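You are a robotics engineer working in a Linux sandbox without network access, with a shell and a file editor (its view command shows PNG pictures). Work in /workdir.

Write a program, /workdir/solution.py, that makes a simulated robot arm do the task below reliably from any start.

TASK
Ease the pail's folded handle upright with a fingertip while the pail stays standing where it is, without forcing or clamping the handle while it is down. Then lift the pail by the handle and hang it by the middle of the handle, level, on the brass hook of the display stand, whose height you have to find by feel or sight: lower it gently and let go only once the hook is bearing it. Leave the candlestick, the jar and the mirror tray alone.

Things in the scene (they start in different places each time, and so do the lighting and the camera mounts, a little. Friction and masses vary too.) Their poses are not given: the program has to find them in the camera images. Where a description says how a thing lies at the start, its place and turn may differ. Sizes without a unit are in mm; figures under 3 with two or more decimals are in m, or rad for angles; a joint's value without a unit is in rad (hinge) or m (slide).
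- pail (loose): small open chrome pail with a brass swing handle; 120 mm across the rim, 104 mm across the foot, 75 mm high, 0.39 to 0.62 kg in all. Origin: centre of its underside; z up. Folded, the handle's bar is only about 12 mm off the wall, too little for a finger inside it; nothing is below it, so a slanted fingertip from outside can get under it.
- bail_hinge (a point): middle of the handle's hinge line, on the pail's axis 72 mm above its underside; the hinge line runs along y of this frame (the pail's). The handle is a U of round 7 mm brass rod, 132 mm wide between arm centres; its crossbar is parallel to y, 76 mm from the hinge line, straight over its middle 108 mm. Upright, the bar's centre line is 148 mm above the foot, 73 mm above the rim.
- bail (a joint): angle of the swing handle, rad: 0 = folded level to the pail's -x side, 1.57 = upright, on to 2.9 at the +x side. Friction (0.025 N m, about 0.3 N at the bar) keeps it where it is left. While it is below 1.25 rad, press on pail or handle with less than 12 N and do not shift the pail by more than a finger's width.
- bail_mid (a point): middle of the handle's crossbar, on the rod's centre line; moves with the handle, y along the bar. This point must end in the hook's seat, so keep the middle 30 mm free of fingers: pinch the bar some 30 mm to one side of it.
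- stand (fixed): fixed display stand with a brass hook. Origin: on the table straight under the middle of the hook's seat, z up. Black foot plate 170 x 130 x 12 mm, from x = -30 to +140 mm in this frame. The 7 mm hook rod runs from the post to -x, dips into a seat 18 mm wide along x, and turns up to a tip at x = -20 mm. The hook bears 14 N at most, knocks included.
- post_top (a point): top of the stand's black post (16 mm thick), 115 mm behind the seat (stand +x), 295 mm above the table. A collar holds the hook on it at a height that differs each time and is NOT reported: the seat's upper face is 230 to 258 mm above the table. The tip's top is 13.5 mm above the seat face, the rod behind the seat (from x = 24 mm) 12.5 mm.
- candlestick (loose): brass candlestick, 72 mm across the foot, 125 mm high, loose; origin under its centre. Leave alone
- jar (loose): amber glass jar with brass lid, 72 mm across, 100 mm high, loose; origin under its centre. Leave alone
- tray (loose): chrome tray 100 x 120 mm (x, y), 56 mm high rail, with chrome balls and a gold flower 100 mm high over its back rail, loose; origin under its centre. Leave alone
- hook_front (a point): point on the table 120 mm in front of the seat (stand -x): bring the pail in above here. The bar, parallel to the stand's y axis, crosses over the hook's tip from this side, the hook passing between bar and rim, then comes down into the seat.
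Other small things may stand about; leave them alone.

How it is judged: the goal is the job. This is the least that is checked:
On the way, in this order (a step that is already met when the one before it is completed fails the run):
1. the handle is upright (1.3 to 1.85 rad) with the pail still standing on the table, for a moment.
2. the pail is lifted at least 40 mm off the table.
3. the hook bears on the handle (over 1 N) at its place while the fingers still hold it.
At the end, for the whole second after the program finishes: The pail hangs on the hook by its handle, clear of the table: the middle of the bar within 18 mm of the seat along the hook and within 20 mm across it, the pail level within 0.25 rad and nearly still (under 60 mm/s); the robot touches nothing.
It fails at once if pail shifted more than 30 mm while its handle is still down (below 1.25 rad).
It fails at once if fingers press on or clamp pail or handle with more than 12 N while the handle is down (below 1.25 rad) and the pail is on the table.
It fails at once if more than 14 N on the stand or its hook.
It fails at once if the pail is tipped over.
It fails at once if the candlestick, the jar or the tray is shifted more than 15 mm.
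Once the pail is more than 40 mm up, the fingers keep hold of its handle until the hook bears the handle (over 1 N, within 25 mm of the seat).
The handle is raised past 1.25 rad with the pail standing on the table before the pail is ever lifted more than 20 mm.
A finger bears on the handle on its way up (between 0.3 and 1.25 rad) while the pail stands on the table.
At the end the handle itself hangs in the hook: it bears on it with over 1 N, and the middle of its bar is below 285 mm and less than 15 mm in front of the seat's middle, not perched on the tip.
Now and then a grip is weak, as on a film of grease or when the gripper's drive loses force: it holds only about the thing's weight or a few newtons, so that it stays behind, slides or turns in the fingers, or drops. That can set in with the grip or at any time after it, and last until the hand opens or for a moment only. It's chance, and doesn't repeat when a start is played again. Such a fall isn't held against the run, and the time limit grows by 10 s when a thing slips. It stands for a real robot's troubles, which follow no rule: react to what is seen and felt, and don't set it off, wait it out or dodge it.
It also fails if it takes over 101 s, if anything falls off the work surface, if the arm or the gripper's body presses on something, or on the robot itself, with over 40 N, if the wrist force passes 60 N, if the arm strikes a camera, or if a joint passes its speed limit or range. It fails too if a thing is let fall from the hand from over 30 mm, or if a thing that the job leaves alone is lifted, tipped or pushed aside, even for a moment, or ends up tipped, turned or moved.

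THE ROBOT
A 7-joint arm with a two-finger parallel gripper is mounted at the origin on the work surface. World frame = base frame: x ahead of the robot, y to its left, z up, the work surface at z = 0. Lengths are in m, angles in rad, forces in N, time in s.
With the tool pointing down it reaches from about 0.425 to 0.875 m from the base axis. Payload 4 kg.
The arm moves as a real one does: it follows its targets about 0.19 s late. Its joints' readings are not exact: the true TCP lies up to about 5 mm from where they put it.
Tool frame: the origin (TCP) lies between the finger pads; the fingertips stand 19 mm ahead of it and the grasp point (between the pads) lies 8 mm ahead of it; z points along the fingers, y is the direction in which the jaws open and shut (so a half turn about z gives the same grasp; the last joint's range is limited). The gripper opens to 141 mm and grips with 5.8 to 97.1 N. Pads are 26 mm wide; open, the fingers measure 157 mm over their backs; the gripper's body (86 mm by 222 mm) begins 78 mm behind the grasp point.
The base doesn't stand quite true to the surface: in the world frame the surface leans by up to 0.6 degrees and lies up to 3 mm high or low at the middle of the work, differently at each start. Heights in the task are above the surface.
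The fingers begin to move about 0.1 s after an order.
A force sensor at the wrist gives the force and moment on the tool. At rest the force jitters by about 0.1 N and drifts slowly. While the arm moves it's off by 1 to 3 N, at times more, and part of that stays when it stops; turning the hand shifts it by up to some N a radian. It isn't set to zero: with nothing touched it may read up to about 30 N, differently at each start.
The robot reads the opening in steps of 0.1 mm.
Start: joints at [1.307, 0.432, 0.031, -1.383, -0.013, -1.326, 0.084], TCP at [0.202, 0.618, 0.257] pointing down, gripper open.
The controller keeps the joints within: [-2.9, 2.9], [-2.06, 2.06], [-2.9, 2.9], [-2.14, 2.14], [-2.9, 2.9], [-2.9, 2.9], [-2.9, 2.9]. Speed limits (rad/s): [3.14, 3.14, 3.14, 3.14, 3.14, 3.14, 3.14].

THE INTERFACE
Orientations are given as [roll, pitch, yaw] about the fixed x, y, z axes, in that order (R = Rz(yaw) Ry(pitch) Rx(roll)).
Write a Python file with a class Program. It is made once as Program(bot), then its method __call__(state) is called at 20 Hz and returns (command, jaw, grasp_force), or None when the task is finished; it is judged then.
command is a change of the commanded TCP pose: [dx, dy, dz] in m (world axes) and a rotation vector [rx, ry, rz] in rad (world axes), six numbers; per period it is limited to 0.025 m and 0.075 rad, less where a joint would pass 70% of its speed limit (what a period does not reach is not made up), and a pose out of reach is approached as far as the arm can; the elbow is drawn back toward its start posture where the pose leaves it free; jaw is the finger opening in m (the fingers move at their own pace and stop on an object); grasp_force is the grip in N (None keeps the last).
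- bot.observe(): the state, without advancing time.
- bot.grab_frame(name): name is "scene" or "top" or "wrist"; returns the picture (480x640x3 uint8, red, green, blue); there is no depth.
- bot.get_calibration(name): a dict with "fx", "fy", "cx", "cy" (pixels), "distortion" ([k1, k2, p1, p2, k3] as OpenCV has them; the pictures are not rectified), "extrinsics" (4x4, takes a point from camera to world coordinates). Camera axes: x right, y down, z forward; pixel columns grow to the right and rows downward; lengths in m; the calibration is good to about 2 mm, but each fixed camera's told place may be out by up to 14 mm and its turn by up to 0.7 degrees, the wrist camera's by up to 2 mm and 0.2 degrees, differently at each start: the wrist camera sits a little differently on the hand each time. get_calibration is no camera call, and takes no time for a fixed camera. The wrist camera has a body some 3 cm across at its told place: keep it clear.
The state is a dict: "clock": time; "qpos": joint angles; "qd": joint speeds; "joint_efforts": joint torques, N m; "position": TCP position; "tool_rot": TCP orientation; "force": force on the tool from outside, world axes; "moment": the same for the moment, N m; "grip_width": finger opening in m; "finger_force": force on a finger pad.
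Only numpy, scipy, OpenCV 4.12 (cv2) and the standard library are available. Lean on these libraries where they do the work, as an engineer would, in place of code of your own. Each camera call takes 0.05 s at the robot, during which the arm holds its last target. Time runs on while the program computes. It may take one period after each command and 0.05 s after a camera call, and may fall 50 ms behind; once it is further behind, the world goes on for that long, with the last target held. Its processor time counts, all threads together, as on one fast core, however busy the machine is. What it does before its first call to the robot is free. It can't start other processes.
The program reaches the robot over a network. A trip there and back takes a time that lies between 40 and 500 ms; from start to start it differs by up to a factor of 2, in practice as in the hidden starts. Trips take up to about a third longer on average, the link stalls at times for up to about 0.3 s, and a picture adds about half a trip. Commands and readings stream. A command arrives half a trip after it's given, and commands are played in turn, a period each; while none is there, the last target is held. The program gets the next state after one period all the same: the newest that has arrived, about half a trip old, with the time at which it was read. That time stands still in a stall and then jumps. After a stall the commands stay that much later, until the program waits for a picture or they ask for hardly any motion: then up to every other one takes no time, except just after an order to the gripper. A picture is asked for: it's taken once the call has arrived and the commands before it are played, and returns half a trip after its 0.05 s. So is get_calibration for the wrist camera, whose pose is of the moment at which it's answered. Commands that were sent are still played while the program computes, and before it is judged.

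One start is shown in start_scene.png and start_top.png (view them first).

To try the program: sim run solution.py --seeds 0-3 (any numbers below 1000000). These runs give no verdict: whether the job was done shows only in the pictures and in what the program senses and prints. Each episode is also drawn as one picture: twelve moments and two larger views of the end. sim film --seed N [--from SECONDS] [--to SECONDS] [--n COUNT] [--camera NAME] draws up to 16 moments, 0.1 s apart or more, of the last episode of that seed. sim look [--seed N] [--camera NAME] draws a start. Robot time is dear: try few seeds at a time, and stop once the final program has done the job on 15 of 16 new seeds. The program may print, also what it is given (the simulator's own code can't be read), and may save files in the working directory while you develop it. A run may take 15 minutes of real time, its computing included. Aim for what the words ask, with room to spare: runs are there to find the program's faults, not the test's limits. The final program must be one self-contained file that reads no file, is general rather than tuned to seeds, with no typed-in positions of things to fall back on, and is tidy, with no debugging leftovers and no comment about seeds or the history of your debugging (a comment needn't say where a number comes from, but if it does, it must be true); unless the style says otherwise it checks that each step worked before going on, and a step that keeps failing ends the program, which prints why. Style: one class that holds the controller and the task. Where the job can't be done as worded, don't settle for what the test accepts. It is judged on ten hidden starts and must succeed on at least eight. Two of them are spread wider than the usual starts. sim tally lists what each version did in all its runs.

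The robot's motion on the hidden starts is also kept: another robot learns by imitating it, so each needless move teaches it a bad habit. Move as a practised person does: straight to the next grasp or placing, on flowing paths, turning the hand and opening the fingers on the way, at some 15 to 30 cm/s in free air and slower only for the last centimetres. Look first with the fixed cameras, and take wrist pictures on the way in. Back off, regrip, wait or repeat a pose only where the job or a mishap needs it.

View /workdir/start_scene.png

View /workdir/start_top.png

```bash
cd /workdir; ls -la; sim --help; sim run --help; sim look --help; sim film --help; nproc; python3 -c "import scipy,numpy,cv2;print(scipy.__version__,numpy.__version__)"
```

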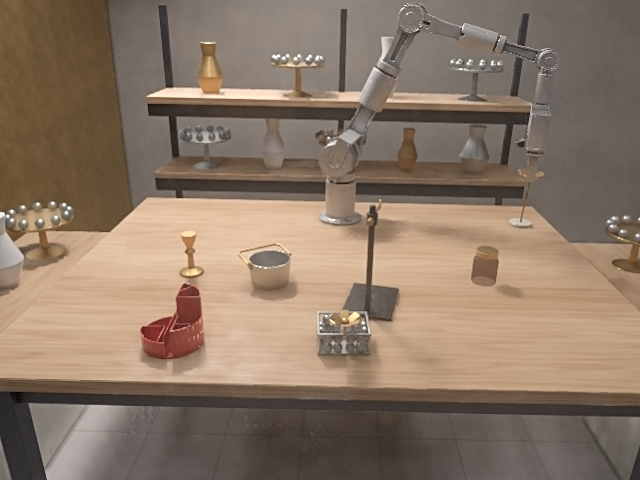

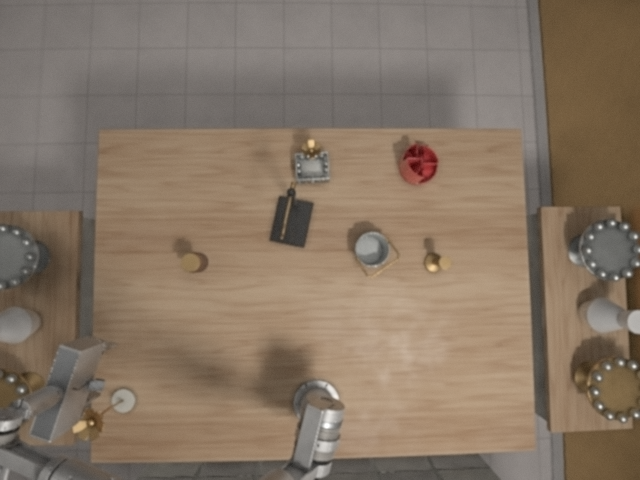

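```text
total 732
drwxr-xr-x  3 agent agent   4096 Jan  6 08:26 .
drwxr-xr-x 23 root  root    4096 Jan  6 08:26 ..
drwxr-xr-x  2 agent agent   4096 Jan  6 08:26 pics
-rw-r--r--  1 agent agent 378953 Jan  1  1970 start_scene.png
-rw-r--r--  1 agent agent 355687 Jan  1  1970 start_top.png
usage: sim [-h] {run,look,film,tally} ...

positional arguments:
  {run,look,film,tally}

options:
  -h, --help            show this help message and exit
usage: sim run [-h] [--seeds SEEDS] [--film] program

positional arguments:
  program

options:
  -h, --help     show this help message and exit
  --seeds SEEDS
  --film
usage: sim look [-h] [--seed SEED] [--camera CAMERA]

options:
  -h, --help       show this help message and exit
  --seed SEED
  --camera CAMERA
usage: sim film [-h] [--seed SEED] [--from START] [--to STOP] [--n N]
                [--camera CAMERA]

options:
  -h, --help       show this help message and exit
  --seed SEED
  --from START
  --to STOP
  --n N
  --camera CAMERA
4
1.16.1 2.3.5
```

```bash
cd /workdir; ls pics; for s in 0 1 2; do sim look --seed $s; done; sim look --seed 0 --camera wrist; sim tally; ls pics
```

```text
picture: /workdir/pics/look_1.png
picture: /workdir/pics/look_2.png
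picture: /workdir/pics/look_3.png
picture: /workdir/pics/look_4.png
no runs yet
look_1.png
look_2.png
look_3.png
look_4.png
```

View /workdir/pics/look_1.png

View /workdir/pics/look_2.png

View /workdir/pics/look_4.png

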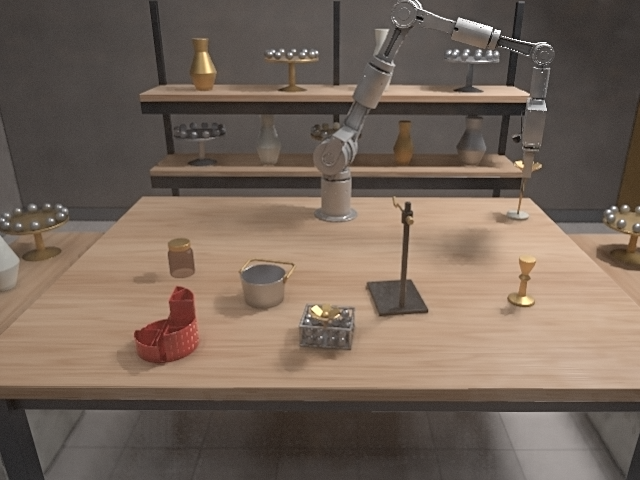

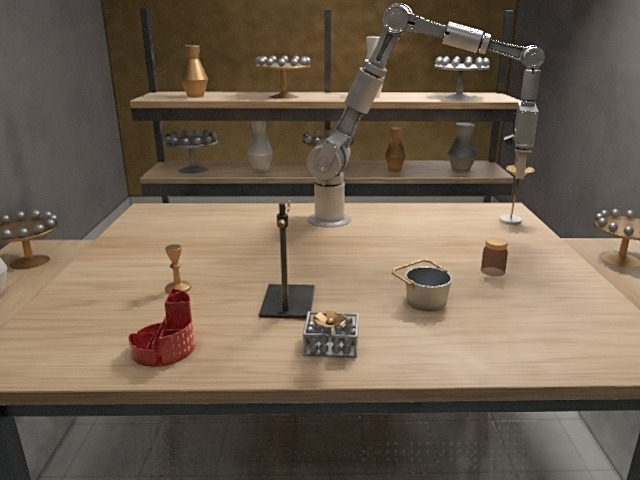

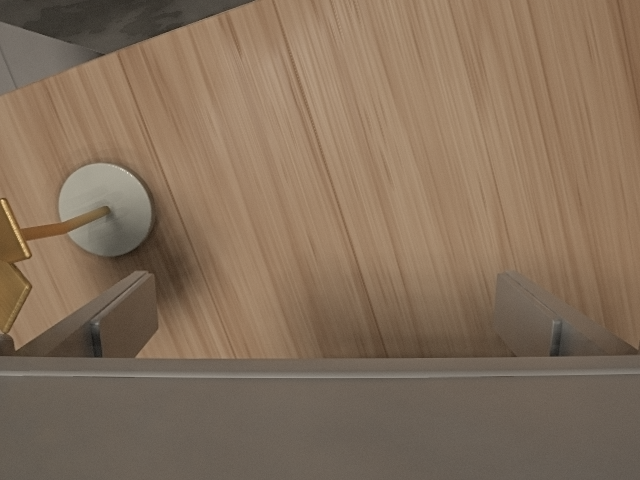

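```bash
cd /workdir; mkdir -p d; cat > probe.py <<'E'
import numpy as np, cv2, pickle, time, os, glob
class Program:
    def __init__(s,bot): s.bot=bot
    def __call__(s,st):
        n=len(glob.glob('/workdir/d/p*.pkl'))
        D={'st':st}
        for c in ('top','scene','wrist'):
            D[c]=s.bot.grab_frame(c); D[c+'_cal']=s.bot.get_calibration(c)
            print(c,s.bot.observe()['clock'])
        pickle.dump(D,open('/workdir/d/p%02d.pkl'%n,'wb'))
        if n<2:
            np.set_printoptions(precision=4,suppress=True)
            print(st)
            for c in ('top','scene','wrist'): print(D[c+'_cal'])
        return None
E
sim run probe.py --seeds 0-1; ls d
```

```text
seed 0: ran (1.89 s)
  peaks (forces smoothed over 0.04 s; joint_speed as a share of its limit): {'wrist_N': 0.02, 'joint_speed': 0.0}
  printed:
    top 0.1333
    scene 0.2667
    wrist 0.5417
    {'clock': 0.0, 'qpos': array([ 1.3057,  0.4374,  0.0342, -1.3834, -0.0132, -1.3235,  0.0857]), 'qd': array([-0.0014, -0.0005, -0.0008,  0.0008,  0.0003,  0.0022,  0.0003]), 'joint_efforts': array([ -0.0481, -34.0169,  -2.1187,  18.7523,  -1.6134,  -0.2473,
             0.0157]), 'position': array([0.2016, 0.6191, 0.2541]), 'tool_rot': array([-3.1402,  0.0026,  1.2542]), 'force': array([  4.2497,   8.1173, -13.5932]), 'moment': array([ 0.1996, -0.2583, -0.0951]), 'finger_force': 0.0, 'grip_width': 0.140492}
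    {'fx': 366.2355244464135, 'fy': 366.2355244464135, 'cx': 321.5157737961372, 'cy': 233.18858214805329, 'distortion': array([-0.0288,  0.    ,  0.    ,  0.    ,  0.    ]), 'extrinsics': array([[-0.013 , -0.997 ,  0.076 ,  0.5149],
           [-0.9999,  0.0133,  0.0031, -0.0199],
           [-0.0041, -0.0759, -0.9971,  1.326 ],
           [ 0.    ,  0.    ,  0.    ,  1.    ]])}
    {'fx': 532.8543881904613, 'fy': 532.8543881904613, 'cx': 334.90996267461685, 'cy': 232.96732842198026, 'distortion': array([-0.0112,  0.    ,  0.    ,  0.    ,  0.    ]), 'extrinsics': array([[ 0.0032,  0.3816, -0.9243,  1.881 ],
           [ 0.9998,  0.0147,  0.0095, -0.0123],
           [ 0.0172, -0.9242, -0.3815,  0.7267],
           [ 0.    ,  0.    ,  0.    ,  1.    ]])}
    {'fx': 500.013821434161, 'fy': 500.013821434161, 'cx': 324.53847030769487, 'cy': 239.19712370850675, 'distortion': array([-0.0581,  0.    ,  0.    ,  0.    ,  0.    ]), 'extrinsics': array([[ 0.9508, -0.3015, -0.0706,  0.2238],
           [-0.3097, -0.9267, -0.2127,  0.6864],
           [-0.0013,  0.2241, -0.9746,  0.4319],
           [ 0.    ,  0.    ,  0.    ,  1.    ]])}
seed 1: ran (1.97 s)
  peaks (forces smoothed over 0.04 s; joint_speed as a share of its limit): {'wrist_N': 0.55, 'joint_speed': 0.0}
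  printed:
    top 0.1333
    scene 0.3333
    wrist 0.6333
    {'clock': 0.0, 'qpos': array([ 1.3103,  0.4374,  0.0341, -1.3834, -0.01  , -1.3236,  0.0858]), 'qd': array([ 0.0078, -0.0009,  0.0101,  0.0017,  0.003 , -0.0003, -0.001 ]), 'joint_efforts': array([ -0.6103, -33.7144,  -2.1198,  18.845 ,  -1.1523,  -0.1713,
             0.0071]), 'position': array([0.1977, 0.6202, 0.2539]), 'tool_rot': array([-3.1371,  0.003 ,  1.2579]), 'force': array([ 1.1948, -7.7745, -3.5062]), 'moment': array([-0.0826,  0.013 , -0.0852]), 'finger_force': 0.0, 'grip_width': 0.140492}
    {'fx': 366.2355244464135, 'fy': 366.2355244464135, 'cx': 321.5157737961372, 'cy': 233.18858214805329, 'distortion': array([-0.0288,  0.    ,  0.    ,  0.    ,  0.    ]), 'extrinsics': array([[-0.0202, -0.9968,  0.0774,  0.4975],
           [-0.9998,  0.0206,  0.0043,  0.0015],
           [-0.0058, -0.0773, -0.997 ,  1.3395],
           [ 0.    ,  0.    ,  0.    ,  1.    ]])}
    {'fx': 532.8543881904613, 'fy': 532.8543881904613, 'cx': 334.90996267461685, 'cy': 232.96732842198026, 'distortion': array([-0.0112,  0.    ,  0.    ,  0.    ,  0.    ]), 'extrinsics': array([[ 0.0201,  0.3596, -0.9329,  1.8931],
           [ 0.9997,  0.002 ,  0.0223, -0.0292],
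           [ 0.0099, -0.9331, -0.3595,  0.669 ],
           [ 0.    ,  0.    ,  0.    ,  1.    ]])}
    {'fx': 500.013821434161, 'fy': 500.013821434161, 'cx': 324.53847030769487, 'cy': 239.19712370850675, 'distortion': array([-0.0581,  0.    ,  0.    ,  0.    ,  0.    ]), 'extrinsics': array([[ 0.9519, -0.2976, -0.0729,  0.2203],
           [-0.3064, -0.9279, -0.2124,  0.6874],
           [-0.0045,  0.2245, -0.9745,  0.4317],
           [ 0.    ,  0.    ,  0.    ,  1.    ]])}
2 run
p00.pkl
```

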